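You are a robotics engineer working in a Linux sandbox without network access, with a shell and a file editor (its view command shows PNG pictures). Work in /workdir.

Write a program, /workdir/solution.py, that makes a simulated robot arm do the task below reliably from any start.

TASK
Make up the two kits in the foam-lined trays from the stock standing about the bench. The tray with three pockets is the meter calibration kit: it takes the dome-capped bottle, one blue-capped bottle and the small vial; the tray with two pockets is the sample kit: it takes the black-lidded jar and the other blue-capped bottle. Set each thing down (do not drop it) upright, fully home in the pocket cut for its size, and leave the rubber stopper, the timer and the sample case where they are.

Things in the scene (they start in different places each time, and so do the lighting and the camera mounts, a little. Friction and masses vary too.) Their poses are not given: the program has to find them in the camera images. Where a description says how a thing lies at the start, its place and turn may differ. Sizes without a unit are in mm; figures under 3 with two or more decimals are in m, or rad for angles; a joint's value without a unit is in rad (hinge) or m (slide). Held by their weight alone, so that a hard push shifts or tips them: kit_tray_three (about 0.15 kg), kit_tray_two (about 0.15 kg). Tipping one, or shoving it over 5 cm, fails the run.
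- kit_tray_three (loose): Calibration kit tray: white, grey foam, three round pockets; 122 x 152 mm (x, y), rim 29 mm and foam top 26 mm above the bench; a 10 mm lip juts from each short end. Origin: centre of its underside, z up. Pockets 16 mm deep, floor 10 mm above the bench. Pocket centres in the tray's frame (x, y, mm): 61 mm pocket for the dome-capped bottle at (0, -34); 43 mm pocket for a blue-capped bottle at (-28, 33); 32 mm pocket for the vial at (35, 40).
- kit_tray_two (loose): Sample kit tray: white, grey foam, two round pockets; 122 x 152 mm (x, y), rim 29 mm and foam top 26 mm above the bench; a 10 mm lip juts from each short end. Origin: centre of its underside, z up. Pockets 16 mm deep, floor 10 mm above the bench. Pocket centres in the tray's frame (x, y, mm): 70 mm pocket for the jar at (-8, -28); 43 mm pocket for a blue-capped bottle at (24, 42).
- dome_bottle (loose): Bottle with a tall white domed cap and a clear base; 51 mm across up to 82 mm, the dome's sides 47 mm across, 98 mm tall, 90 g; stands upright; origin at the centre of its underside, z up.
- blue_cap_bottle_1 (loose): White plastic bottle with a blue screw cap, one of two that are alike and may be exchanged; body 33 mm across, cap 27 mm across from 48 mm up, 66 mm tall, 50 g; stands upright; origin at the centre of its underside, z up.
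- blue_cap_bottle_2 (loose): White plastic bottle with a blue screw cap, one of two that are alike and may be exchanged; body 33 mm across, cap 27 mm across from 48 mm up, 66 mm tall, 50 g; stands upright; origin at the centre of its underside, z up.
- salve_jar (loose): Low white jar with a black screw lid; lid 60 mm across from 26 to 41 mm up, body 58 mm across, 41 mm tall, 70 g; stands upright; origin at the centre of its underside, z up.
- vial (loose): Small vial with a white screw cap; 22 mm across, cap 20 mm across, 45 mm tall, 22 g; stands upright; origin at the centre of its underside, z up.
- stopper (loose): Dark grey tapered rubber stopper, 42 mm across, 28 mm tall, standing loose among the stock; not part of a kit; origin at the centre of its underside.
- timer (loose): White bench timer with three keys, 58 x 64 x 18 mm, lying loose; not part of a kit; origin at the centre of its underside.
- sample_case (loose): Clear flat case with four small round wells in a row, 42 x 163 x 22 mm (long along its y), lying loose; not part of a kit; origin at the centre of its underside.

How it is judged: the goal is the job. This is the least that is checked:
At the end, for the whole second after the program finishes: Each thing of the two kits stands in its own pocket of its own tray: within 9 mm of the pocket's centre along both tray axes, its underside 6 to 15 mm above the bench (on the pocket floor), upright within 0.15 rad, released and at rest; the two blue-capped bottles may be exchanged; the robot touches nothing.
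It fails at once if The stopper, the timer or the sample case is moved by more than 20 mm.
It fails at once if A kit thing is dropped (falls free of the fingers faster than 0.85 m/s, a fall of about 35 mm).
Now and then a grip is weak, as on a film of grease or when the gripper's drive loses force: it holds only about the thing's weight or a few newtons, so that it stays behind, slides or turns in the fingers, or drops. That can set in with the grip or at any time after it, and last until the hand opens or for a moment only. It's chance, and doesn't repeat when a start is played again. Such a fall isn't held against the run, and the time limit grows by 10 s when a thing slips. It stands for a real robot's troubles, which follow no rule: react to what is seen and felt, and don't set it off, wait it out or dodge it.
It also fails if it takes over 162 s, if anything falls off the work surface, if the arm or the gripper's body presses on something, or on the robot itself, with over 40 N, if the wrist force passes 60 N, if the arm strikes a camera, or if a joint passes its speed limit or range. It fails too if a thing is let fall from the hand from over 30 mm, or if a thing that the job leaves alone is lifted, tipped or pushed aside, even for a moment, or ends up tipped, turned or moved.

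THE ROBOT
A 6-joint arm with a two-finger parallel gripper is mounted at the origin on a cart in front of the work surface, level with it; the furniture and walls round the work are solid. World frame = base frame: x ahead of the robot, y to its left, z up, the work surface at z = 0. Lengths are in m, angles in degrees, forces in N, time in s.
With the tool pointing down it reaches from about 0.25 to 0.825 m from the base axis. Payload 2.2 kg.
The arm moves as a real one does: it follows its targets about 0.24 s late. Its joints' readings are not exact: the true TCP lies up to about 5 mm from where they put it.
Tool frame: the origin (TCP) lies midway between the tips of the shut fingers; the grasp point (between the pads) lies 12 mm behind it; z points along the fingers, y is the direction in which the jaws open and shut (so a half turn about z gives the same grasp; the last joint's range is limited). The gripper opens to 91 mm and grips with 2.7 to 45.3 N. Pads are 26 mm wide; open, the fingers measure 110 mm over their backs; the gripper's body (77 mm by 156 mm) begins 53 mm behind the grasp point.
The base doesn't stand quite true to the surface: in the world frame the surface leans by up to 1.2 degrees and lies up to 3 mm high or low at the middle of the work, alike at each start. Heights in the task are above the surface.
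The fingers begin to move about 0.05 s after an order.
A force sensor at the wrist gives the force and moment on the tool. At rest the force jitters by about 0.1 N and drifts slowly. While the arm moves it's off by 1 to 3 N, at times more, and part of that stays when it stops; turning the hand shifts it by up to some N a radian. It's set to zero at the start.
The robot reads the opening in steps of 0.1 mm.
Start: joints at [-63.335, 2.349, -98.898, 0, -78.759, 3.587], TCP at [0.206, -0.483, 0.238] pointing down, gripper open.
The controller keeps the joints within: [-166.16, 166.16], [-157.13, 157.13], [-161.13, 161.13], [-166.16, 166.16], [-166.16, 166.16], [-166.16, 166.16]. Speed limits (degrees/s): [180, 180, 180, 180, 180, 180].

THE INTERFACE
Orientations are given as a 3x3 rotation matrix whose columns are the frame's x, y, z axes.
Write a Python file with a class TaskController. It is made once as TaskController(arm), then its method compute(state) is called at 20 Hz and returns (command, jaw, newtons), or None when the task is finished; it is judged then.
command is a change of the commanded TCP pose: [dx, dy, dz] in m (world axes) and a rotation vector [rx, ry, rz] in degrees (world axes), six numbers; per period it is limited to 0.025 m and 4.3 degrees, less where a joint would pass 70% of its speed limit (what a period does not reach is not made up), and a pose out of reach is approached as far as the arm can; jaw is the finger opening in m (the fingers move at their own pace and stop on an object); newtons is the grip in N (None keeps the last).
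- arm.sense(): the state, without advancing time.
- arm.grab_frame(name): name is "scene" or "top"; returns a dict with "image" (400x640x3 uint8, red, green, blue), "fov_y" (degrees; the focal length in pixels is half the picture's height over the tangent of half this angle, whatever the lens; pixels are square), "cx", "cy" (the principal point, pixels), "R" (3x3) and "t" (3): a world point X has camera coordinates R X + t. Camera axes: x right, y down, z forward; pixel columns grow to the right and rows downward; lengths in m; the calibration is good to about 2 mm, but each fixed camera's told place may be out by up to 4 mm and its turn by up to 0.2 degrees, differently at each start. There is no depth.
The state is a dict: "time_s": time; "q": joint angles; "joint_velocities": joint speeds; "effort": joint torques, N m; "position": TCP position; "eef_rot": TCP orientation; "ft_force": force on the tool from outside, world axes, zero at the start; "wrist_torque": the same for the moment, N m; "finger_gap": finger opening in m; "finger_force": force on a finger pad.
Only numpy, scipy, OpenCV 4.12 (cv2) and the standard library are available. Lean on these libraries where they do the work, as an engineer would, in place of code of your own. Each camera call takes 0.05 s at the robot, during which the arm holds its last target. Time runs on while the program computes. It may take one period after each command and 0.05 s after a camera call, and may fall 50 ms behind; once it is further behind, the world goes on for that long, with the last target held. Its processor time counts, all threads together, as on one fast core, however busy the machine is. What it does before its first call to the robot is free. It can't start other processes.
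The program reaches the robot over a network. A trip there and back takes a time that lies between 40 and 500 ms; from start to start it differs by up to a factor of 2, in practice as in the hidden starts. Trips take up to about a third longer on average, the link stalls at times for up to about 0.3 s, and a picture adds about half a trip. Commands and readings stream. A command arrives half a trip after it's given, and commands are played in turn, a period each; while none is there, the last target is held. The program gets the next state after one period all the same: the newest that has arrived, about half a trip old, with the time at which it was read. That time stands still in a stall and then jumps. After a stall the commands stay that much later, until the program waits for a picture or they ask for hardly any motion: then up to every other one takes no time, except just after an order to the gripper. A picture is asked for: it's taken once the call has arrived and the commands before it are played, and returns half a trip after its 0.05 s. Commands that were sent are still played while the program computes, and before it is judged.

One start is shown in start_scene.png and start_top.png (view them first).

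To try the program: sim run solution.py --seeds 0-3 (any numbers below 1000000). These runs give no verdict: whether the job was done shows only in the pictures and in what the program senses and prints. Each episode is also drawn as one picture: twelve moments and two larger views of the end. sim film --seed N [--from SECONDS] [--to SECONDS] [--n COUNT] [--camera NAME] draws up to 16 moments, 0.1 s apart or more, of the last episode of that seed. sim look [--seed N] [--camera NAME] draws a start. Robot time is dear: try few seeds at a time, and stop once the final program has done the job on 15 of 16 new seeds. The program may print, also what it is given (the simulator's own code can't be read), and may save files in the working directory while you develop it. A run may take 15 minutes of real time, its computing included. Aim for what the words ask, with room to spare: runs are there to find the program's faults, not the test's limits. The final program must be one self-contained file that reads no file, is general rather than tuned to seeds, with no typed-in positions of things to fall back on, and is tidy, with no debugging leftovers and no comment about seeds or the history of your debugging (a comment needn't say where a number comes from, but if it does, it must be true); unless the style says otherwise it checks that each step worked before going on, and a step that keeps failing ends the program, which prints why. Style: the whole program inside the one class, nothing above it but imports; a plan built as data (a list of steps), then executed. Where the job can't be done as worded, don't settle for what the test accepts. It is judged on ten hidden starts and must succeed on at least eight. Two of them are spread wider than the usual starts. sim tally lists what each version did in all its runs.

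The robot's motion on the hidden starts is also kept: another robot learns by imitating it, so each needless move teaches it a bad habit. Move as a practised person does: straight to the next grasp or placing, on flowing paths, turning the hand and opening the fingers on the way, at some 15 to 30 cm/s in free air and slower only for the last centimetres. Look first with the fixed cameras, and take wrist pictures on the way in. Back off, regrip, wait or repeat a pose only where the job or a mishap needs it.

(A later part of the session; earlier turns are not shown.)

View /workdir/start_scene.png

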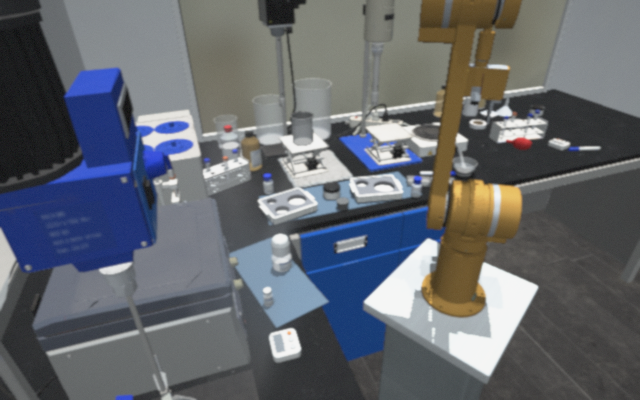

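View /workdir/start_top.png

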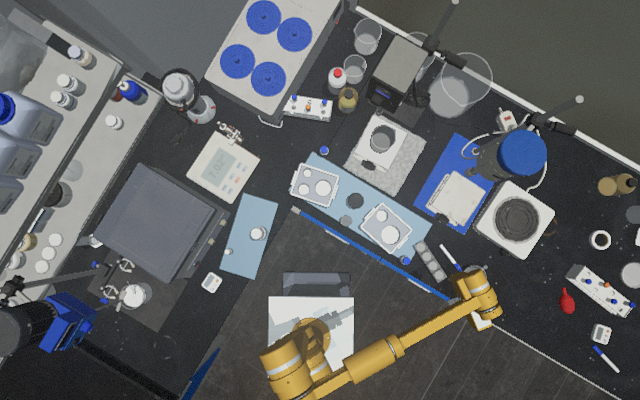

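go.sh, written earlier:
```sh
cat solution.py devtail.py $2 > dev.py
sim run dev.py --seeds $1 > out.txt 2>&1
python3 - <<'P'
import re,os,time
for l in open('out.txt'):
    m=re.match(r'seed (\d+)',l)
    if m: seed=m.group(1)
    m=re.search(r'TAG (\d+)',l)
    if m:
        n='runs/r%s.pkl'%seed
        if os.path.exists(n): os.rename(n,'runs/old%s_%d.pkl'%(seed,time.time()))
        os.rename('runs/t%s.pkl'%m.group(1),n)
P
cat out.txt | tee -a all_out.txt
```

```bash
cd /workdir; cat fin.py; cat go.sh; cat devtail.py; cat ev.py
```

```bash
cd /workdir; sed -n 1,460p solution.py
```

```bash
cd /workdir; sed -n '461,$p' solution.py
```

```text
from ptest import *
class RArm:
    def __init__(s,pics): s.pics=pics; s.k=0
    def grab_frame(s,n): return [p for p in s.pics if p[0]==n][s.k][2]
def replay(seed,k=-1):
    log,pics,pockets,trays=pickle.load(open('runs/r%s.pkl'%seed,'rb'))[:4]
    c=T(RArm(pics)); c.note=lambda *a:None; c.photograph('top'); c.photograph('scene'); c.arm.k=k; c.photograph('top'); c.photograph('scene')
    return c,log,pockets,trays
if __name__=='__main__':
    r=[]
    for s in sys.argv[1:]:
        c,log,pockets,trays=replay(s); row=[]
        for n,p in trays.items():
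            for cam in ('top','scene'):
                u=c.project(c.cameras[cam],c.on_bench(p[:2],.04)); h=30 if cam=='top' else 40
                o=cv2.resize(cv2.getRectSubPix(np.ascontiguousarray(c.arm.grab_frame(cam)['image'][...,::-1]),(2*h,2*h),tuple(map(float,u))),(240,240) if len(sys.argv)>5 else (440,440),interpolation=cv2.INTER_CUBIC); row.append(o)
        cv2.putText(row[0],s,(2,18),0,.7,(0,255,0),2); r.append(np.hstack(row))
        print(s,*[(p.kind,((c.fit_thing(p.kind,p.xy,.01)-p.xy)*1e3).round(1)) for p in pockets if p.kind in('blue','jar')],[c.likeness(p.kind,p.xy[None],.01).round(2)[0] for p in pockets])
    if len(r)>4:
        r+=[r[0]*0]*(len(r)%2); r=[np.hstack(r[i:i+2]) for i in range(0,len(r),2)]
    cv2.imwrite('pics/fin.png',np.vstack(r))
cat solution.py devtail.py $2 > dev.py
sim run dev.py --seeds $1 > out.txt 2>&1
python3 - <<'P'
import re,os,time
for l in open('out.txt'):
    m=re.match(r'seed (\d+)',l)
    if m: seed=m.group(1)
    m=re.search(r'TAG (\d+)',l)
    if m:
        n='runs/r%s.pkl'%seed
        if os.path.exists(n): os.rename(n,'runs/old%s_%d.pkl'%(seed,time.time()))
        os.rename('runs/t%s.pkl'%m.group(1),n)
P
cat out.txt | tee -a all_out.txt


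import pickle
np.set_printoptions(suppress=True, precision=4, linewidth=170)
_Base = TaskController
class _Arm:
    def __init__(s, arm, o): s.arm=arm; s.o=o
    def sense(s): return s.arm.sense()
    def grab_frame(s, n):
        f=s.arm.grab_frame(n); s.o.pics.append((n,s.o.state,f,len(s.o.log))); return f
class TaskController(_Base):
    def __init__(s, arm):
        s.log=[]; s.pics=[]; super().__init__(_Arm(arm,s))
    def release(s,p):
        print('rel %.1f'%s.state['time_s'],p.kind,p.base,((s.tips()-s.tips_at(p))*1e3).round(1),(s.force()-s.free_force).round(1),s.held.grip)
        yield from super().release(p)
    def compute(s, st):
        c=None
        try:
            c=super().compute(st)
            s.log.append((st,s.target.copy(),s.yaw,s.jaw,s.held and s.held.kind)); return c
        finally:
            if c is None:
                tag='%08d'%(abs(s.pics[0][2]['t'][0])*1e9); print('TAG',tag)
                pickle.dump((s.log,s.pics,s.pockets,s.trays),open('/workdir/runs/t%s.pkl'%tag,'wb'))
import pickle,sys,numpy as np
np.set_printoptions(suppress=True,precision=1,linewidth=200,floatmode='fixed')
for s in sys.argv[1:]:
    log=pickle.load(open('runs/r%s.pkl'%s,'rb'))[0]; i=0
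    while i<len(log):
        if not log[i][4]: i+=1; continue
        j=i
        while j<len(log) and log[j][4]: j+=1
        seg=log[i:j]; ff=np.array([l[0]['finger_force'] for l in seg]); g=np.array([l[0]['finger_gap'] for l in seg])*1e3
        if ff[2:].min()<8 or np.ptp(g)>.7:
            k=np.argmax((ff<8)|(abs(g-g[0])>.7)); z=lambda l:(l[0]['position']-seg[0][0]['position'])*1e3
            print(s,seg[0][4],'t%.1f onset +%.2f'%(seg[0][0]['time_s'],seg[k][0]['time_s']-seg[0][0]['time_s']),z(seg[k]),'end +%.2f'%(seg[-1][0]['time_s']-seg[0][0]['time_s']),z(seg[-1]))
            print('    ff',ff[max(k-1,0):k+16],'\n    gap',g[max(k-1,0):k+16])
        i=j
```

```text
import itertools
from types import SimpleNamespace as Record

import cv2
import numpy as np
from scipy.optimize import least_squares
from scipy.spatial.transform import Rotation


class TaskController:
    """Makes up the two kits: looks, plans a list of steps, carries them out and looks again.

    Both fixed cameras are first corrected on the edges of the mats and the cart, since their told
    poses are too coarse for the pockets. Lengths are in m, angles in rad, forces in N.
    """

    class Mishap(Exception):
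        """A step did not work, so the bench has to be looked at again."""

    # The kit things. gap: finger gap when held; grips: fingertips' height above the underside,
    # usual and where it is cramped; rings: (radius, height) of the circles outlined from above;
    # least: the likeness that counts as having found one.
    KINDS = {
        "dome": Record(width=0.051, height=0.098, gap=0.0460, grips=(0.052, 0.060), least=0.6,
                       rings=[(0.0255, 0.0), (0.0255, 0.04), (0.0235, 0.082)]),
        "blue": Record(width=0.033, height=0.066, gap=0.0315, grips=(0.024, 0.033), least=0.3,
                       rings=[(0.0132, 0.050), (0.0132, 0.066)]),
        "jar": Record(width=0.060, height=0.041, gap=0.0575, grips=(0.024, 0.030), least=0.5,
                      rings=[(0.029, 0.030), (0.029, 0.040)]),
        "vial": Record(width=0.022, height=0.045, gap=0.0203, grips=(0.024, 0.032), least=0.55,
                       rings=[(0.011, 0.0), (0.011, 0.03), (0.0105, 0.045)]),
    }
    # The pockets of each tray: kind, x, y, radius.
    TRAYS = {
        "calibration": [("dome", 0.0, -0.034, 0.0305), ("blue", -0.028, 0.033, 0.0215),
                        ("vial", 0.035, 0.040, 0.016)],
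        "sample": [("jar", -0.008, -0.028, 0.035), ("blue", 0.024, 0.042, 0.0215)],
    }
    TRAY_HALF, LIPS_HALF = np.array([0.061, 0.076]), np.array([0.030, 0.086])
    RIM_WIDTH, RIM_HEIGHT, POCKET_FLOOR = 0.0057, 0.029, 0.010

    # The fixed work cell.
    BENCH_PLANE = (0.0066, -0.0037, 0.0184)         # z = a + b x + c y
    MATS = [[(0.5392, 0.2636), (0.4989, 0.1281), (0.2104, 0.2153), (0.2503, 0.3503)],
            [(0.6993, 0.0027), (0.4262, -0.4529), (0.2749, -0.3620), (0.5484, 0.0938)]]
    CART_TOP = [(-0.1606, 0.1632), (0.1492, 0.1620), (0.1492, -0.1579), (-0.1607, -0.1577)]
    OPEN_BENCH = [(0.10, 0.298), (0.497, 0.068), (0.175, -0.475), (0.23, -0.51), (0.36, -0.46),
                  (0.39, -0.52), (0.49, -0.37), (0.525, -0.305), (0.64, -0.115), (0.80, -0.20),
                  (0.80, 0.10), (0.77, 0.20), (0.70, 0.235), (0.665, 0.195), (0.495, 0.305),
                  (0.46, 0.298), (0.42, 0.308), (0.21, 0.445), (0.14, 0.48)]
    FLOOR_GAP = [(0.0, 0.356), (0.497, 0.068), (0.10, -0.60), (0.0, -0.60)]
    BENCH_CORNER = np.array([0.557, 0.083])         # just inside where the two benches meet
    FURNITURE = [                                   # height to keep clear of, outline
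        (0.245, [(0.478, 0.303), (0.215, 0.462), (0.30, 0.60), (0.62, 0.55)]),       # grey bath
        (0.105, [(0.462, 0.298), (0.214, 0.449), (0.215, 0.462), (0.478, 0.303)]),   # its panel
        (0.090, [(0.429, 0.300), (0.409, 0.312), (0.419, 0.330), (0.439, 0.318)]),   # its knobs
        (0.090, [(0.361, 0.342), (0.341, 0.354), (0.351, 0.372), (0.371, 0.360)]),
        (0.070, [(0.665, 0.190), (0.490, 0.300), (0.60, 0.47), (0.77, 0.36)]),       # meter
        (0.300, [(0.69, 0.25), (0.74, 0.22), (0.80, 0.33), (0.73, 0.36)]),           # its electrode
        (0.185, [(0.785, 0.125), (0.92, 0.05), (1.0, 0.2), (0.88, 0.33)]),           # water bath
        (0.110, [(0.825, 0.11), (0.805, -0.07), (0.89, -0.08), (0.89, 0.11)]),       # tube rack
        (0.145, [(0.84, -0.09), (0.84, -0.17), (0.92, -0.17), (0.92, -0.09)]),       # brown bottle
        (0.029, [(0.64, -0.115), (0.525, -0.31), (0.735, -0.43), (0.84, -0.235)]),   # cloth
        (0.118, [(0.685, -0.145), (0.61, -0.275), (0.745, -0.35), (0.82, -0.22)]),   # left jack
        (0.090, [(0.645, -0.17), (0.61, -0.23), (0.635, -0.245), (0.67, -0.185)]),   # its knob
        (0.225, [(0.665, -0.20), (0.665, -0.29), (0.76, -0.29), (0.76, -0.20)]),     # its beaker
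        (0.118, [(0.495, -0.42), (0.415, -0.545), (0.54, -0.63), (0.62, -0.50)]),    # right jack
        (0.090, [(0.455, -0.435), (0.42, -0.495), (0.445, -0.51), (0.48, -0.45)]),   # its knob
        (0.130, [(0.17, -0.55), (0.28, -0.55), (0.28, -0.66), (0.17, -0.66)]),       # bowl
    ]
    MAP_ORIGIN, MAP_SHAPE, CELL = np.array([0.06, -0.60]), (420, 560), 0.002

    # The arm.
    ARM_OFFSET = np.array([-0.0016, -0.0025, -0.0028])      # the arm's reading less what is seen
    LOOKOUT = np.array([0.33, -0.05, 0.28])         # here the arm is out of the cameras' way
    WRIST_ANGLES = np.radians(np.arange(-150, 151, 5))
    PERIOD = 0.05
    SPEED, ACCELERATION, TURN_RATE = 0.29, 0.7, np.radians(70)
    GRIP_FORCE, FULL_OPENING = 10.0, 0.091
    MAX_TRIES = 4

    def __init__(self, arm):
        self.arm = arm
        self.grid = self.MAP_ORIGIN + self.CELL * np.dstack(np.indices(self.MAP_SHAPE))
        self.open_bench = self.polygon_mask(self.OPEN_BENCH)
        self.bench_room = self.elbow_room(~self.polygon_mask(self.FLOOR_GAP))
        self.mats = np.any([self.polygon_mask(mat) for mat in self.MATS], 0)
        self.furniture = np.vstack([self.columns(self.polygon_mask(outline), height)
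                                    for height, outline in self.FURNITURE])
        self.tray_templates = self.make_tray_templates()

        self.cameras, self.trays, self.bare_relief = {}, {}, {}
        self.pockets, self.packed, self.stock = [], [], []
        self.clutter = self.fixtures = None         # low things as a map; those and the furniture

        self.state = self.target = self.yaw = self.aim = None
        self.jaw, self.held = self.FULL_OPENING, None
        self.rise = 0.0                             # the next move starts this far straight up
        self.free_force = np.zeros(3)               # the wrist's reading while nothing is touched
        self.steps = [Record(do=self.look)]
        self.program = self.run()

    def compute(self, state):
        self.state = state
        command = next(self.program, None)
        return None if command is None else (command, self.jaw, self.GRIP_FORCE)

    def run(self):
        """Executes the steps; after a mishap, frees the hand, looks again and plans afresh."""
        rotation = np.asarray(self.state["eef_rot"])
        self.target, self.aim = self.tips(), Rotation.from_matrix(rotation)
        self.yaw = np.arctan2(rotation[1, 0], rotation[0, 0])
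        mishaps = []
        while self.steps:
            step = self.steps.pop(0)
            try:
                yield from step.do(step)
            except self.Mishap as mishap:
                mishaps.append(str(mishap))
                if mishaps.count(str(mishap)) >= self.MAX_TRIES:
                    print(f"Stopped after {self.MAX_TRIES} tries: {mishap}.")
                    return
                print(f"At {self.state['time_s']:.1f} s: {mishap}; looking again.")
                self.steps = [Record(do=self.set_aside)] if self.held else []
                self.steps += [Record(do=self.withdraw), Record(do=self.look)]
        print("Both kits are made up.")

    # ------------------------------------------------------------------ steps

    def look(self, _):
        """Surveys the bench and plans whatever is left to do."""
        self.survey()
        if self.stock:
            self.steps = self.make_plan() + [Record(do=self.withdraw), Record(do=self.look)]
        elif self.empty_pockets():
            raise self.Mishap(f"found nothing standing for the {self.empty_pockets()[0].name}")
        return ()

    def pick(self, step):
        thing, size = step.at, self.KINDS[step.at.kind]
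        if not (yield from self.travel(self.tips_at(thing), step.yaw, self.opening_for(thing), 0.03)):
            yield from self.back_off(f"touched something on the way to the {thing.kind}")
        self.rise = size.height - thing.grip + 0.004    # clears the thing, should it stay behind
        yield from self.pause(0.15)
        yield from self.close_on(thing)
        self.stock = [other for other in self.stock if other is not thing]

    def place(self, step):
        pocket = step.at
        short = yield from self.lower_onto(pocket, step.yaw)
        if short is not None and short > 0.012:         # it may be standing on the foam
            yield from self.back_off(f"met something well above the floor of the {pocket.name}")
        yield from self.release(pocket)
        self.packed.append(pocket)
        if short is None:
            raise self.Mishap(f"did not feel the floor of the {pocket.name}")

    def set_aside(self, _):
        """Stands the held thing on a roomy part of the bench, to be taken afresh."""
        taken = np.any([self.clutter] + [self.disc_mask(t.xy, 0.04) for t in self.stock], 0)
        score = (np.minimum(self.elbow_room(self.open_bench & ~taken), 0.055)
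                 - 0.03 * np.linalg.norm(self.grid - self.target[:2], axis=2))
        spot = self.make_place(self.held.kind, self.grid.reshape(-1, 2)[score.argmax()])
        yaws = self.bearing(spot.xy) - self.WRIST_ANGLES
        room = self.clearance(spot, yaws, self.obstacles())
        yaw = yaws[np.argmax(np.minimum(room, 0.025) - 0.003 * np.abs(yaws - self.yaw))]
        yield from self.lower_onto(spot, yaw)
        yield from self.release(spot)
        self.stock.append(spot)

    def withdraw(self, _):
        """Takes the arm out of the cameras' way."""
        if np.linalg.norm(self.target - self.LOOKOUT) > 0.005:
            yaw = self.yaw + self.bearing(self.LOOKOUT) - self.bearing(self.target)
            if not (yield from self.travel(self.LOOKOUT, yaw, self.jaw, 0.15)):
                yield from self.back_off("touched something while withdrawing")
            yield from self.pause(0.2)

    # ------------------------------------------------------------------ holding and letting go

    def close_on(self, thing):
        """Closes the fingers; a feeble grip is let go and taken once more."""
        gap, opening = self.KINDS[thing.kind].gap, self.jaw
        for _ in range(2):
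            self.jaw = 0.0
            yield from self.wait_for(lambda: self.state["finger_gap"] < gap + 0.002
                                     or self.state["finger_force"] > 1, 2.0)
            firm = yield from self.wait_for(
                lambda: self.state["finger_force"] > 0.75 * self.GRIP_FORCE, 0.4)
            if firm and abs(self.state["finger_gap"] - gap) < 0.006:
                self.held = thing
                return
            yield from self.let_go(opening)
        raise self.Mishap(f"got no firm grip on the {thing.kind}")

    def let_go(self, opening):
        loose = min(self.state["finger_gap"] + 0.002, opening - 0.002)
        self.held, self.jaw = None, opening
        if not (yield from self.wait_for(lambda: self.state["finger_gap"] > loose, 2.0)):
            raise self.Mishap("the fingers did not open")

    def release(self, place):
        yield from self.let_go(self.opening_for(place))
        top = self.on_bench(place.xy, place.base + self.KINDS[place.kind].height)[2]
        self.rise = top + 0.008 - self.target[2]

    def check_grip(self):
        if self.held and self.state["finger_gap"] < self.KINDS[self.held.kind].gap - 0.009:
            kind, self.held = self.held.kind, None
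            self.jaw = self.KINDS[kind].gap + 0.026
            raise self.Mishap(f"the {kind} slipped out of the fingers")

    def is_bearing(self):
        self.check_grip()
        return self.force()[2] - self.free_force[2] > 1.8

    def lower_onto(self, place, yaw):
        """Carries the held thing down until it bears; gives how much too early, None if unfelt."""
        home = self.tips_at(place)
        yield from self.travel(home - [0, 0, 0.002], yaw, self.KINDS[place.kind].gap, 0.012)
        if np.hypot(*(self.target - home)[:2]) > 0.002:
            yield from self.back_off(f"touched something while carrying the {place.kind}")
        felt = yield from self.wait_for(self.is_bearing, 0.9)
        if not felt:
            yield from self.shift(home - [0, 0, 0.004] - self.target, 0.012)
            felt = yield from self.wait_for(self.is_bearing, 0.9)
        offset = self.tips() - home
        if np.hypot(*offset[:2]) > 0.006 or (not felt and offset[2] > 0.004):
            yield from self.back_off(f"did not get the {place.kind} to its place")
        return offset[2] if felt else None

    def back_off(self, reason):
        """Lifts the hand off whatever it met and reports the mishap."""
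        yield from self.shift([0, 0, max(self.tips()[2] - self.target[2], 0) + 0.03], 0.05)
        yield from self.pause(0.6)
        raise self.Mishap(reason)

    # ------------------------------------------------------------------ moving

    def tips(self):
        """Where the fingertips are, by the arm's readings."""
        return np.asarray(self.state["position"]) - self.ARM_OFFSET

    def force(self):
        return np.asarray(self.state["ft_force"])

    def command(self, pose):
        """The command that takes the tool, square to the bench, to x, y, z and yaw."""
        _, b, c = self.BENCH_PLANE
        aim = Rotation.from_rotvec([c, -b, 0]) * Rotation.from_euler("xz", [np.pi, pose[3]])
        change = np.r_[pose[:3] - self.target, (aim * self.aim.inv()).as_rotvec(degrees=True)]
        self.target, self.yaw, self.aim = pose[:3], pose[3], aim
        return change

    def pause(self, seconds):
        for _ in range(round(seconds / self.PERIOD)):
            yield np.zeros(6)

    def wait_for(self, condition, seconds):
        """Holds still until the condition is met; False if it is not met in time."""
        deadline = self.state["time_s"] + seconds
        while not condition():
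            if self.state["time_s"] > deadline:
                return False
            yield np.zeros(6)
        return True

    def shift(self, offset, end_speed):
        """A short straight move."""
        here = np.r_[self.target, self.yaw]
        for pose in self.timed(np.array([here, here + np.r_[offset, 0]]), end_speed):
            yield self.command(pose)

    def travel(self, goal, yaw, opening, end_speed):
        """Arches over to the goal, setting the fingers on the way; False if it ends on a touch."""
        start, rise, self.rise = self.target, self.rise, 0.0
        poses = self.timed(self.arch(goal, yaw, max(opening, self.jaw), rise), end_speed)
        lag = round(0.25 / self.PERIOD)
        fingers_free = np.argmax(poses[:, 2] >= start[2] + rise) + lag if rise else 0
        forces = []
        for n, pose in enumerate(poses):
            if n >= fingers_free and not self.held:
                self.jaw = opening
            yield self.command(pose)
            self.check_grip()
            if forces or np.linalg.norm(self.tips() - start) > 0.012:
                forces.append(self.force())
                self.free_force = np.median(forces[-18:-4] or forces, 0)
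                if np.linalg.norm(self.force() - self.free_force) > 6:
                    return False
        return True

    def route(self, start, end):
        """A level route; with a thing in the hand it bends to stay over the bench."""
        share = np.linspace(0, 1, 41)[:, None]
        middle = (start + end) / 2
        for pull in np.linspace(0, 1.6, 9) if self.held else [0]:
            bend = middle + pull * (self.BENCH_CORNER - middle)
            route = (1 - share) ** 2 * start + 2 * share * (1 - share) * bend + share ** 2 * end
            cells = np.round((route - self.MAP_ORIGIN) / self.CELL).astype(int)
            room = self.bench_room[tuple(cells.T)]
            if room.min() >= min(0.03, room[0] - 0.003, room[-1] - 0.003):
                break
        return route

    def arch(self, goal, yaw, opening, rise):
        """Rows of x, y, z, yaw: straight up by at least rise, over in an arch, straight down."""
        route = self.route(self.target[:2], goal[:2])
        share = np.linspace(0, 1, len(route))
        length = np.linalg.norm(np.diff(route, axis=0), axis=1).sum()
        turned = np.clip((share - 0.05) / 0.9, 0, 1)
        yaws = self.yaw + (yaw - self.yaw) * (turned + turned ** 2 * (3 - 2 * turned)) / 2
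        lowest = self.safe_heights(route, yaws, opening)
        near = share * length < 0.035
        leave = max(lowest[near].max(), self.target[2] + rise)
        enter = max(lowest[near[::-1]].max(), goal[2])

        # A cubic Bezier curve with upright ends, its inner points raised until it clears everything.
        u = np.linspace(0, 1, 121)
        along = u ** 2 * (3 - 2 * u)
        ends, belly = leave * (1 - u) ** 3 + enter * u ** 3, 3 * u * (1 - u)
        needed = ((np.interp(along, share, lowest) - ends)[1:-1] / belly[1:-1]).max()
        spring = 0.015 + 0.07 * length
        crown = max(needed, min(leave, enter) + spring, (leave + enter + spring) / 2)
        heights = ends + belly * (max(crown, leave) * (1 - u) + max(crown, enter + spring / 2) * u)
        x, y, yaws = (np.interp(along, share, values) for values in (*route.T, yaws))
        return np.vstack([np.r_[self.target, self.yaw], np.c_[x, y, heights, yaws], np.r_[goal, yaw]])

    def timed(self, path, end_speed):
        """Poses one period apart along a path: brisk in free air, slow at its two ends."""
        pieces = np.linalg.norm(np.diff(path, axis=0) * [1, 1, 1, 0.02], axis=1) + 1e-9
        run = np.r_[0, np.cumsum(pieces)]
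        even, step = np.linspace(0, run[-1], max(int(run[-1] / 0.001), 8), retstep=True)
        path = np.column_stack([np.interp(even, run, column) for column in path.T])
        heading = np.gradient(path, step, axis=0)
        bend = np.linalg.norm(np.gradient(heading[:, :3], step, axis=0), axis=1)
        bend = np.convolve(np.pad(bend, 7), np.ones(15) / 15, "valid")
        speed = np.min([np.full(len(even), self.SPEED), np.sqrt(self.ACCELERATION / (bend + 1e-6)),
                        self.TURN_RATE / (np.abs(heading[:, 3]) + 1e-6),
                        0.03 + 4 * even, end_speed + 3 * (run[-1] - even)], 0)
        speed[[0, -1]] = 0.005
        ramp = 2 * self.ACCELERATION * even         # limits speeding up, then slowing down
        squared = np.minimum.accumulate(speed ** 2 - ramp) + ramp
        speed = np.sqrt(np.minimum.accumulate((squared + ramp)[::-1])[::-1] - ramp)
        times = np.r_[0, np.cumsum(2 * step / (speed[1:] + speed[:-1]))]
        ticks = np.linspace(0, times[-1], int(np.ceil(times[-1] / self.PERIOD)) + 1)[1:]
        return np.column_stack([np.interp(ticks, times, column) for column in path.T])

    # ------------------------------------------------------------------ planning

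    def make_place(self, kind, xy, base=0.0, name=None):
        """Where a thing stands or is to stand: on the bench, or base above it in a pocket."""
        return Record(kind=kind, xy=xy, base=base, name=name, grip=self.KINDS[kind].grips[0])

    def empty_pockets(self):
        filled = {pocket.name for pocket in self.packed}
        return [pocket for pocket in self.pockets if pocket.name not in filled]

    def tips_at(self, place):
        """Where the fingertips are when they hold a thing standing at this place."""
        return self.on_bench(place.xy, place.base + (self.held or place).grip)

    def opening_for(self, place):
        return self.KINDS[place.kind].gap + (0.020 if place.base else 0.026)

    @staticmethod
    def bearing(xy):
        """Angle of the arm's first joint with the fingertips over xy."""
        return np.arctan2(xy[1], xy[0]) + np.arcsin(0.0325 / np.hypot(xy[0], xy[1]))

    def make_plan(self):
        """The pick and place steps, their order and yaws chosen for short, roomy moves."""
        places, count = self.stock + self.empty_pockets(), len(self.stock)
        yaws = [self.bearing(place.xy) - self.WRIST_ANGLES for place in places]
        for thing, options in zip(self.stock, yaws):
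            if self.clearance(thing, options, self.fixtures).max() < 0.007:
                thing.grip = self.KINDS[thing.kind].grips[1]
        groups = [self.tops([place]) for place in places]
        groups.append(np.vstack([self.fixtures, self.tops(self.packed)]))
        room = np.array([[self.clearance(place, options, group) for group in groups]
                         for place, options in zip(places, yaws)])
        crowding = 0.3 * (1 - room / 0.025).clip(0) ** 2 + 3 * (1 - room / 0.007).clip(0)
        crowding[np.diag_indices(len(places))] = 0

        def leg(xy, yaw, j):
            """Cost of going from xy at the given yaws to place j at each of its yaws."""
            turning = (np.abs(np.subtract.outer(yaw, yaws[j]))
                       + np.abs(np.subtract.outer(self.bearing(xy) - yaw, self.WRIST_ANGLES)))
            return np.linalg.norm(places[j].xy - xy) + 0.03 * turning + 0.01 * turning ** 2

        legs = [[leg(place.xy, options, j) for j in range(len(places))]
                for place, options in zip(places, yaws)]

        def crowding_along(stops):
            occupied = set(range(count)) | {len(places)}
            for stop in stops:
                occupied ^= {stop}
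                yield crowding[stop, list(occupied)].max(0)

        def rough_cost(stops):
            spots = np.array([self.target[:2]] + [places[stop].xy for stop in stops])
            return (np.hypot(*np.diff(spots, axis=0).T).sum()
                    + sum(cost.min() for cost in crowding_along(stops)))

        def with_best_yaws(stops):
            total, choices = leg(self.target[:2], self.yaw, stops[0]), []
            for n, cost in enumerate(crowding_along(stops)):
                if n:
                    options = total[:, None] + legs[stops[n - 1]][stops[n]]
                    choices.append(options.argmin(0))
                    total = options.min(0)
                total = total + cost
            turns = [total.argmin()]
            for choice in reversed(choices):
                turns.insert(0, choice[turns[0]])
            return total.min(), stops, turns

        orders = [[stop for i in order for stop in (i, pockets[i])]
                  for pockets in itertools.permutations(range(count, len(places)), count)
                  if all(places[i].kind == places[j].kind for i, j in enumerate(pockets))
                  for order in itertools.permutations(range(count))]
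        _, stops, turns = min(map(with_best_yaws, sorted(orders, key=rough_cost)[:30]))
        return [Record(do=self.pick if stop < count else self.place, at=places[stop],
                       yaw=yaws[stop][turn]) for stop, turn in zip(stops, turns)]

    # ------------------------------------------------------------------ keeping clear

    def columns(self, mask, height):
        """An obstacle as points on its top: close-set on its border, sparse inside."""
        chosen = mask & ~cv2.erode(mask.astype(np.uint8), None).astype(bool)
        chosen[::2, 1::2] = chosen[1::2, ::2] = False
        chosen[::8, ::8] |= mask[::8, ::8]
        return self.on_bench(self.grid[chosen], height)

    def tops(self, things):
        """Points on the tops of kit things, each standing at its place."""
        rays = np.vstack([self.fan(), 0.5 * self.fan(count=8)])
        return np.vstack([np.empty((0, 3))] + [
            self.on_bench(t.xy + rays * self.KINDS[t.kind].width / 2,
                          t.base + self.KINDS[t.kind].height) for t in things])

    def obstacles(self):
        return np.vstack([self.fixtures, self.tops(self.stock + self.packed)])

    @staticmethod
    def hand_boxes(opening):
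        """The hand as boxes in the tool frame: middle x, half x, half y, height over the tips."""
        return [(0.0, 0.014, opening / 2 + 0.011, 0.0),         # fingers
                (0.0, 0.016, opening / 2 + 0.020, 0.045),       # their roots
                (0.0, 0.026, 0.079, 0.063),                     # body
                (-0.038, 0.017, 0.018, 0.060)]                  # bracket on its side

    @staticmethod
    def sideways_gaps(xy, yaws, boxes, obstacles):
        """For each box: its signed level distance from each obstacle at each pose, and its height."""
        dx, dy = (obstacles[:, k] - xy[..., k, None] for k in (0, 1))
        cos, sin = np.cos(yaws)[:, None], np.sin(yaws)[:, None]
        x, y = dx * cos + dy * sin, np.abs(dy * cos - dx * sin)
        for middle, half_x, half_y, height in boxes:
            out_x, out_y = np.abs(x - middle) - half_x, y - half_y
```

```text
            inside = np.minimum(np.maximum(out_x, out_y), 0)
            yield np.hypot(out_x.clip(0), out_y.clip(0)) + inside, height

    def clearance(self, place, yaws, obstacles):
        """Room round the hand at a place for each yaw; room overhead counts threefold."""
        tips, boxes = self.tips_at(place), self.hand_boxes(self.opening_for(place))
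        obstacles = obstacles[np.hypot(*(obstacles[:, :2] - place.xy).T) < 0.125]
        room = np.full(len(yaws), 0.04)
        for gap, height in self.sideways_gaps(place.xy, yaws, boxes, obstacles):
            above = 3 * (tips[2] + height - obstacles[:, 2])
            apart = np.where(above > 0, np.hypot(gap.clip(0), above), gap)
            room = np.minimum(room, apart.min(1, initial=1.0))
        return room

    def safe_heights(self, route, yaws, opening):
        """The lowest the fingertips may be at each point of a route."""
        obstacles = self.obstacles()
        obstacles = obstacles[np.linalg.norm(obstacles[:, None, :2] - route[::4], axis=2).min(1) < 0.12]
        boxes = self.hand_boxes(opening)
        lowest = self.on_bench(route, 0.045)[:, 2]
        if self.held:
            radius = self.KINDS[self.held.kind].width / 2
            boxes.append((0.0, radius, radius, -self.held.grip - 0.006))
            lowest += self.held.grip
        for gap, height in self.sideways_gaps(route, yaws, boxes, obstacles):
            beneath = np.where(gap < 0.012, obstacles[:, 2], -1).max(1, initial=-1)
            lowest = np.maximum(lowest, beneath - height + 0.014)
        return lowest

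    # ------------------------------------------------------------------ surveying the bench

    def survey(self):
        """Finds the trays, what is in their pockets, the stock, and whatever else is in the way."""
        top, _ = self.photograph("top"), self.photograph("scene")
        self.trays = ({name: self.fit_tray(pose) for name, pose in self.trays.items()}
                      or self.find_trays())
        self.pockets = [self.make_place(kind, self.from_tray(pose, (x, y)), self.POCKET_FLOOR,
                                        f"{kind} pocket of the {name} tray")
                        for name, pose in self.trays.items() for kind, x, y, _ in self.TRAYS[name]]
        self.bare_relief = self.bare_relief or {p.name: self.cap_relief(p) for p in self.pockets}
        filled = {pocket.name for pocket in self.packed}
        self.packed = [p for p in self.pockets if p.name in filled and self.looks_filled(p)]

        footprints = np.any([self.polygon_mask(self.from_tray(pose, self.rectangle(half + 0.002)))
                             for pose in self.trays.values()
                             for half in (self.TRAY_HALF, self.LIPS_HALF)], 0)
        allowed = self.open_bench & (self.elbow_room(~footprints) > 0.003)
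        self.stock = []
        for kind, size in self.KINDS.items():
            empty = [pocket for pocket in self.empty_pockets() if pocket.kind == kind]
            spots = self.find_standing(kind, allowed, len(empty)) if empty else []
            for spot in spots:
                self.stock.append(self.make_place(kind, spot))
                allowed &= ~self.disc_mask(spot, size.width / 2 + 0.014)
            if len(spots) < len(empty):             # one may have slipped into its pocket
                self.packed += [p for p in empty if self.looks_filled(p)][:len(empty) - len(spots)]

        plan = self.read(top, cv2.GaussianBlur(top.pale, (0, 0), 0.6), self.grid, 0.02)
        plan = cv2.morphologyEx(plan, cv2.MORPH_TOPHAT, np.ones((45, 45)))      # takes out glare
        others = np.uint8((plan > 0.14) & allowed)
        self.clutter = footprints | (cv2.morphologyEx(others, cv2.MORPH_OPEN, np.ones((5, 5))) > 0)
        self.fixtures = np.vstack([self.furniture, self.columns(self.clutter, self.RIM_HEIGHT)])

    def looks_filled(self, pocket):
        if pocket.kind in ("dome", "vial"):         # white on white: compare with the bare pocket
            return self.cap_relief(pocket) > self.bare_relief[pocket.name] + 0.05
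        seen = self.likeness(pocket.kind, self.disc_mask(pocket.xy, 0.008), pocket.base)
        return seen.max() > self.KINDS[pocket.kind].least

    def cap_relief(self, pocket):
        """How much brighter than its surround a white cap in this pocket looks from above."""
        grey, (radius, height) = self.cameras["top"].grey, self.KINDS[pocket.kind].rings[-1]
        spots = self.grid[self.disc_mask(pocket.xy, 0.0065)]
        cap, edge = (self.ring(grey, spots, [k * radius], pocket.base + height) for k in (0.5, 1.15))
        return np.percentile(cap - edge, 30, axis=1).max()

    # ------------------------------------------------------------------ finding the trays

    def make_tray_templates(self):
        """Angles, and spectra of a pale rectangle with a bright rim on every other map cell."""
        rows, cols = (np.fft.fftfreq(n // 2) * n * self.CELL for n in self.MAP_SHAPE)
        offsets = np.dstack(np.meshgrid(rows, cols, indexing="ij"))
        angles, spectra = np.radians(np.arange(0, 180, 3)), []
        for angle in angles:
            depth = (self.TRAY_HALF - np.abs(offsets @ self.turn(angle))).min(2)
            rim, beyond = (np.exp(-((depth - d) / 0.004) ** 2) for d in (0.003, -0.006))
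            body = depth > 0
            kernel = rim / rim.sum() + 0.5 * body / body.sum() - 1.5 * beyond / beyond.sum()
            spectra.append(cv2.dft(np.float32(kernel)))
        return angles, spectra

    def find_trays(self):
        """Finds two white rims, then tells the trays and their ends apart by the pockets."""
        top, (angles, templates) = self.cameras["top"], self.tray_templates
        plan = self.read(top, top.pale, self.grid[::2, ::2], self.RIM_HEIGHT)
        spectrum = cv2.dft(np.minimum(plan / 0.4, 1) + plan)
        scores = np.array([cv2.idft(cv2.mulSpectrums(spectrum, t, 0, conjB=True)) for t in templates])
        best = scores.max(0) * (self.elbow_room(self.open_bench) > 0.025)[::2, ::2]
        rims = [self.fit_tray(np.r_[self.grid[2 * row, 2 * col], angles[scores[:, row, col].argmax()]])
                for row, col in zip(*self.peaks(best, 2, 0.1))]
        options = [dict(zip(self.TRAYS, (a + [0, 0, flip_a], b + [0, 0, flip_b])))
                   for a, b in itertools.permutations(rims, 2)
                   for flip_a, flip_b in itertools.product((0, np.pi), repeat=2)]
        matches = [[self.pocket_match(*tray) for tray in option.items()] for option in options]
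        if not options or min(max(matches, key=sum)) < 0.2:
            raise self.Mishap("could not make out the two trays")
        return options[np.argmax(np.sum(matches, 1))]

    def fit_tray(self, pose):
        """Refines a tray's x, y and yaw on the inner edge of its rim."""
        top = self.cameras["top"]
        edge, outward = self.outline(self.rectangle(self.TRAY_HALF - self.RIM_WIDTH), 0.004)

        def model(p):
            points = self.on_bench(self.from_tray(p, edge), self.RIM_HEIGHT - 0.001)
            return [(top, top.grey, points, -outward @ self.turn(p[2]).T, 0.03)]

        return self.fit_edges(model, pose, [0.01, 0.01, 0.1])

    def pocket_match(self, name, pose):
        """How well the white floors seen in grey foam match this tray's pockets."""
        top = self.cameras["top"]
        x, y = np.mgrid[-0.048:0.049:0.003, -0.063:0.064:0.003]
        floors = np.any([np.hypot(x - px, y - py) < r for _, px, py, r in self.TRAYS[name]], 0)
        seen = self.read(top, top.grey, self.from_tray(pose, np.dstack([x, y])), 0.018)
        return np.corrcoef(seen.ravel(), floors.ravel())[0, 1]

    # ------------------------------------------------------------------ finding the stock

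    def find_standing(self, kind, allowed, count):
        """Spots of up to count things of one kind standing on the bench."""
        size = self.KINDS[kind]
        score = self.likeness(kind, self.elbow_room(allowed) > 0.15 * size.width, 0.0)
        cells = self.peaks(score - size.least, count, 2 * size.width)
        return [self.fit_thing(kind, spot) for spot in self.grid[cells]]

    def likeness(self, kind, allowed, base):
        """Map of how much a thing of this kind seems to stand on each allowed cell, 0 to 1."""
        top, size = self.cameras["top"], self.KINDS[kind]
        image = {"blue": top.blue, "jar": top.grey}.get(kind, top.pale)
        plan = self.read(top, image, self.grid, base + size.rings[-1][1] - 0.002)
        if kind == "jar":
            return self.jar_likeness(plan, allowed, base)
        narrow, wide = (cv2.GaussianBlur(plan, (0, 0), k * size.width / self.CELL) for k in (0.2, 0.5))
        blobs = np.zeros(self.MAP_SHAPE, bool)
        blobs[self.peaks((narrow - wide) * allowed, 20, size.width)] = True
        likely = (self.elbow_room(~blobs) < 0.003 + size.width / 6) & allowed
        score = np.zeros(self.MAP_SHAPE, np.float32)
        if likely.any():
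            score[likely] = self.cap_likeness(kind, self.grid[likely], base)
        if kind == "dome":
            score *= np.clip(self.roundness(plan, 0.022) / 0.8, 0.3, 1)
        return score

    def jar_likeness(self, plan, allowed, base):
        """A plain dark disc from above, better still with a white band under it from the side."""
        brightest, darkest = cv2.dilate(plan, np.ones((15, 15))), cv2.erode(plan, np.ones((15, 15)))
        plain = np.clip((0.55 - brightest) / 0.1, 0, 1) * np.clip(1.5 - 5 * (brightest - darkest), 0, 1)
        score = self.roundness(plan, 0.0285) * plain * allowed
        likely = score > 0.3
        if likely.any():
            body, lid = (np.median(self.flank(self.grid[likely], 0.029, base + np.array(heights)), 1)
                         for heights in ((0.016, 0.020), (0.033, 0.038)))
            score[likely] *= 0.8 + 0.2 * np.clip((body - lid) / 0.25, 0, 1)
        return score

    def cap_likeness(self, kind, spots, base):
        """A cap of the right size and colour that stands out from its surround, for each spot."""
        top = self.cameras["top"]

        def level(values, percent):
            return np.percentile(values, percent, axis=1)

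        if kind == "blue":
            cap = level(self.ring(top.blue, spots, (0.003, 0.009), base + 0.062), 20)
            around = level(self.ring(top.blue, spots, (0.020,), base + 0.062), 90)
            return np.clip((cap - around) / 0.75, 0, 1)
        if kind == "dome":
            cap = level(self.ring(top.pale, spots, (0.004, 0.011, 0.017), base + 0.082), 15)
            foot = level(self.ring(top.pale, spots, (0.022,), base + 0.025), 15)
            around = level(np.minimum(self.ring(top.pale, spots, (0.031,), base),
                                      self.ring(top.pale, spots, (0.029,), base + 0.082)), 70)
            side = level(self.flank(spots, 0.021, base + np.arange(0.03, 0.09, 0.01)), 30)
            crown = level(self.flank(spots, -0.008, [base + 0.092]), 30)
            tall = np.clip(np.minimum(side, crown) / 0.35, 0, 1)
            solid = np.tanh(cap / 0.25) * np.tanh(foot / 0.2) * (0.3 + 0.7 * tall)
        else:
            cap = level(self.ring(top.pale, spots, (0.002, 0.006), base + 0.040), 20)
            around = level(self.ring(top.pale, spots, (0.019, 0.022), base + 0.040), 80)
            side = level(self.flank(spots, 0.010, base + np.array([0.02, 0.03, 0.04])), 40)
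            solid = np.tanh(cap / 0.4) * (0.6 + 0.4 * np.clip(side / 0.25, 0, 1))
        return solid * np.clip(1 - around / (cap + 0.01), 0, 1)

    def roundness(self, plan, radius):
        """Map of how well the edges round each cell form a circle, whatever their contrast."""
        plan = cv2.GaussianBlur(plan, (0, 0), 1.3)
        slope = cv2.Sobel(plan, -1, 0, 1) + 1j * cv2.Sobel(plan, -1, 1, 0)
        edges = slope ** 2 / (np.abs(slope) ** 2 + 0.035 ** 2)
        rows, cols = np.mgrid[-18:19, -18:19] * self.CELL
        circle = np.exp(-((np.hypot(rows, cols) - radius) / 0.002) ** 2)
        kernel = circle / circle.sum() * np.exp(2j * np.arctan2(cols, rows))
        return sum(cv2.filter2D(np.float32(part(edges)), -1, np.float32(part(kernel)))
                   for part in (np.real, np.imag))

    def ring(self, image, spots, radii, height):
        """Values of a top picture on circles round the spots, a row for each spot."""
        offsets = (self.fan()[:, None] * np.asarray(radii)[:, None]).reshape(-1, 2)
        return self.read(self.cameras["top"], image, spots[:, None] + offsets, height)

    def flank(self, spots, radius, heights):
        """Paleness of upright cylinders as the scene camera sees them, a row for each spot."""
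        scene = self.cameras["scene"]
        toward = scene.place[:2] - spots
        angles = np.arctan2(toward[:, 1], toward[:, 0])[:, None] + np.linspace(-0.6, 0.6, 5)
        xy = spots[:, None] + radius * np.dstack([np.cos(angles), np.sin(angles)])
        return np.hstack([self.read(scene, scene.pale, xy, height) for height in heights])

    def fit_thing(self, kind, spot):
        """Refines where a thing stands on the bench from its outline."""
        top, scene, rays = self.cameras["top"], self.cameras["scene"], self.fan(count=32)
        rings = np.array([self.on_bench(spot + r * rays, z) for r, z in self.KINDS[kind].rings])
        pixels = self.project(top, rings)
        outermost = (pixels * (pixels[0] - pixels[0].mean(0))).sum(2).argmax(0)
        outline = rings[outermost, np.arange(len(rays))]
        if kind == "blue":
            parts = [(top, top.blue, outline, rays, 0.08)]
        elif kind == "jar":                         # darker than a mat, lighter than the bare bench
            lid, around = (self.read(top, top.grey, spot + r * rays, 0.04) for r in (0.015, 0.036))
            on_mat = around > np.median(lid) + 0.05
            front = self.fan(np.arctan2(*(scene.place[:2] - spot)[::-1]), 1.2, 16)
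            parts = [(top, top.grey, outline, np.where(on_mat[:, None], -rays, rays), 0.025),
                     (scene, scene.grey, self.on_bench(spot + 0.029 * front, 0.0265), -front, 0.08)]
        else:
            parts = [(top, np.minimum(top.pale, 0.55), outline, rays, 0.1)]

        def model(shift):
            return [(camera, image, points + np.r_[shift, 0], normals, contrast)
                    for camera, image, points, normals, contrast in parts]

        return spot + self.fit_edges(model, np.zeros(2), [0.004, 0.004])

    # ------------------------------------------------------------------ cameras

    def photograph(self, name):
        """Takes a picture; gives the camera with grey, blue and pale images, black 0, white 1."""
        frame = self.arm.grab_frame(name)
        image = np.float32(frame["image"])
        if name not in self.cameras:
            self.cameras[name] = self.register(frame, image.mean(2) / 200, with_cart=name == "top")
        camera = self.cameras[name]
        patch = self.read(camera, image, self.grid[::3, ::3], 0.0).reshape(-1, 3)
        patch = patch[np.argsort(patch.mean(1))]
        black, white = (patch[int(low * len(patch)):int(high * len(patch))].mean(0)
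                        for low, high in ((0.03, 0.15), (0.95, 0.99)))
        image = (image - black) / (white - black)
        camera.grey = image.mean(2)
        camera.blue = image[..., 2] - image[..., :2].max(2)
        # Pale is brightness less colour, scaled so that the mats and their shadows go black.
        tint = image[..., 2] - image[..., 0]
        mat_grey, mat_tint = (np.median(self.read(camera, channel, self.grid[self.mats][::9], 0.0))
                              for channel in (camera.grey, tint))
        colour = np.maximum(tint * mat_grey / mat_tint, -tint - 0.1).clip(0)
        camera.pale = (camera.grey - colour).clip(0)
        return camera

    def register(self, frame, grey, with_cart):
        """Corrects a camera's told pose on the edges of the mats and of the robot's cart."""
        rotation, shift = np.asarray(frame["R"]), np.asarray(frame["t"])
        focal = grey.shape[0] / 2 / np.tan(np.radians(frame["fov_y"]) / 2)
        edges = [self.outline(mat, 0.006) for mat in self.MATS]
        points = [self.on_bench(xy) for xy, _ in edges]
        if with_cart:
            edges.append(self.outline(self.CART_TOP, 0.006, closed=False))
            points.append(np.pad(edges[-1][0], ((0, 0), (0, 1))))
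        points, normals = np.vstack(points), np.vstack([normal for _, normal in edges])

        def camera(error):
            return Record(place=error[:3] - rotation.T @ shift, focal=focal,
                          rotation=Rotation.from_rotvec(error[3:]).as_matrix() @ rotation,
                          centre=np.array([frame["cx"], frame["cy"]]))

        return camera(self.fit_edges(lambda error: [(camera(error), grey, points, normals, 0.06)],
                                     np.zeros(6), [0.002] * 3 + [0.0015] * 3, (4.5, 2.5, 2.5)))

    def fit_edges(self, model, start, spread, reaches=(2.5, 1.75, 1.75)):
        """The values that lay a model's outline on the edges in the pictures.

        model(values) lists (camera, image, points, level normals, least contrast), each image
        getting darker along the normals. spread is how far the values may be from start, and
        reaches how many pixels each round searches.
        """
        values = start = np.asarray(start, float)
        for reach in reaches:
            found = [self.find_edges(*part, reach) for part in model(values)]

            def residuals(trial):
                miss = np.concatenate([((self.project(part[0], part[2]) - edge) * across).sum(1)[seen]
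                                       for part, (edge, across, seen) in zip(model(trial), found)])
                robust = np.sign(miss) * np.sqrt(np.log1p((3.9 * miss / reach) ** 2))
                return np.r_[robust, (trial - start) / spread]

            values = least_squares(residuals, values, x_scale=spread, method="lm", ftol=1e-3).x
        return values

    def find_edges(self, camera, image, points, normals, contrast, reach):
        """Across the outline at each point: the edge's pixel, the direction, whether one was seen."""
        normals = 0.001 * np.pad(normals, ((0, 0), (0, 1)))
        pixels = self.project(camera, points)
        outward, along = (self.project(camera, points + step) - pixels
                          for step in (normals, np.cross([0, 0, 1], normals)))
        across = along[:, ::-1] * [1, -1]
        across *= (np.sign((across * outward).sum(1)) / np.hypot(*across.T))[:, None]
        offsets = np.arange(-reach, reach + 0.01, 0.25)
        inner, outer = (self.sample(image, pixels[:, None] + (offsets[:, None] + side) * across[:, None])
                        for side in (-0.75, 0.75))
        fall = inner - outer
        peak, where = fall.max(1), fall.argmax(1)
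        weight = (fall - 0.6 * peak[:, None]).clip(0) + 1e-9
        edge = pixels + (weight @ offsets / weight.sum(1))[:, None] * across
        return edge, across, (peak > contrast) & (where > 0) & (where < len(offsets) - 1)

    @staticmethod
    def project(camera, points):
        local = (points - camera.place) @ camera.rotation.T
        return camera.focal * local[..., :2] / local[..., 2:] + camera.centre

    @staticmethod
    def sample(image, pixels):
        pixels = np.float32(pixels).reshape(len(pixels), -1, 2)
        return cv2.remap(image, pixels, None, cv2.INTER_LINEAR, borderMode=cv2.BORDER_REPLICATE)

    def read(self, camera, image, xy, height):
        """Image values at points a given height above the bench."""
        values = self.sample(image, self.project(camera, self.on_bench(xy, height)))
        return values.reshape(np.shape(xy)[:-1] + image.shape[2:])

    # ------------------------------------------------------------------ geometry and maps

    def on_bench(self, xy, height=0.0):
        """The points at the given height above the bench."""
        xy, (a, b, c) = np.asarray(xy, float), self.BENCH_PLANE
        z = a + b * xy[..., 0] + c * xy[..., 1] + height
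        return np.concatenate([xy, z[..., None]], -1)

    @staticmethod
    def turn(angle):
        return np.array([[np.cos(angle), -np.sin(angle)], [np.sin(angle), np.cos(angle)]])

    def from_tray(self, pose, points):
        return pose[:2] + np.asarray(points) @ self.turn(pose[2]).T

    @staticmethod
    def fan(middle=0.0, spread=np.pi, count=24):
        """Level unit vectors, evenly within spread either side of the direction middle."""
        angles = middle + spread * np.linspace(-1, 1, 2 * count + 1)[1::2]
        return np.c_[np.cos(angles), np.sin(angles)]

    @staticmethod
    def rectangle(half):
        return np.array([(1, 1), (1, -1), (-1, -1), (-1, 1)]) * half

    @staticmethod
    def outline(corners, step, closed=True):
        """Points along a convex polygon's sides, clear of its corners, and outward normals."""
        corners = np.asarray(corners, float)
        points, normals = [], []
        for a, b in list(zip(corners, np.roll(corners, -1, 0)))[:None if closed else -1]:
            length = np.linalg.norm(b - a)
            along = np.linspace(0.06, 0.94, int(length / step))[:, None]
            normal = (b - a)[::-1] * [1, -1] / length
            points.append(a + along * (b - a))
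            normals.append(np.ones_like(along) * normal * np.sign(normal @ (a - corners.mean(0))))
        return np.vstack(points), np.vstack(normals)

    def polygon_mask(self, corners):
        cells = np.round((np.asarray(corners) - self.MAP_ORIGIN)[:, ::-1] / self.CELL)
        return cv2.fillPoly(np.zeros(self.MAP_SHAPE, np.uint8), [np.int32(cells)], 1) > 0

    def disc_mask(self, centre, radius):
        return np.hypot(self.grid[..., 0] - centre[0], self.grid[..., 1] - centre[1]) < radius

    def elbow_room(self, mask):
        """Distance from each map cell to the nearest one outside the mask."""
        return cv2.distanceTransform(mask.astype(np.uint8), cv2.DIST_L2, 5) * self.CELL

    def peaks(self, score, count, spacing):
        """Map cells of the strongest positive local maxima."""
        window = np.ones((int(spacing / self.CELL) | 1,) * 2)
        score = np.float64(score) * (1 + 1e-13 * np.arange(score.size).reshape(score.shape))  # no ties
        cells = np.argwhere((score >= cv2.dilate(score, window)) & (score > 0))
        return tuple(cells[np.argsort(-score[tuple(cells.T)])[:count]].T)
```

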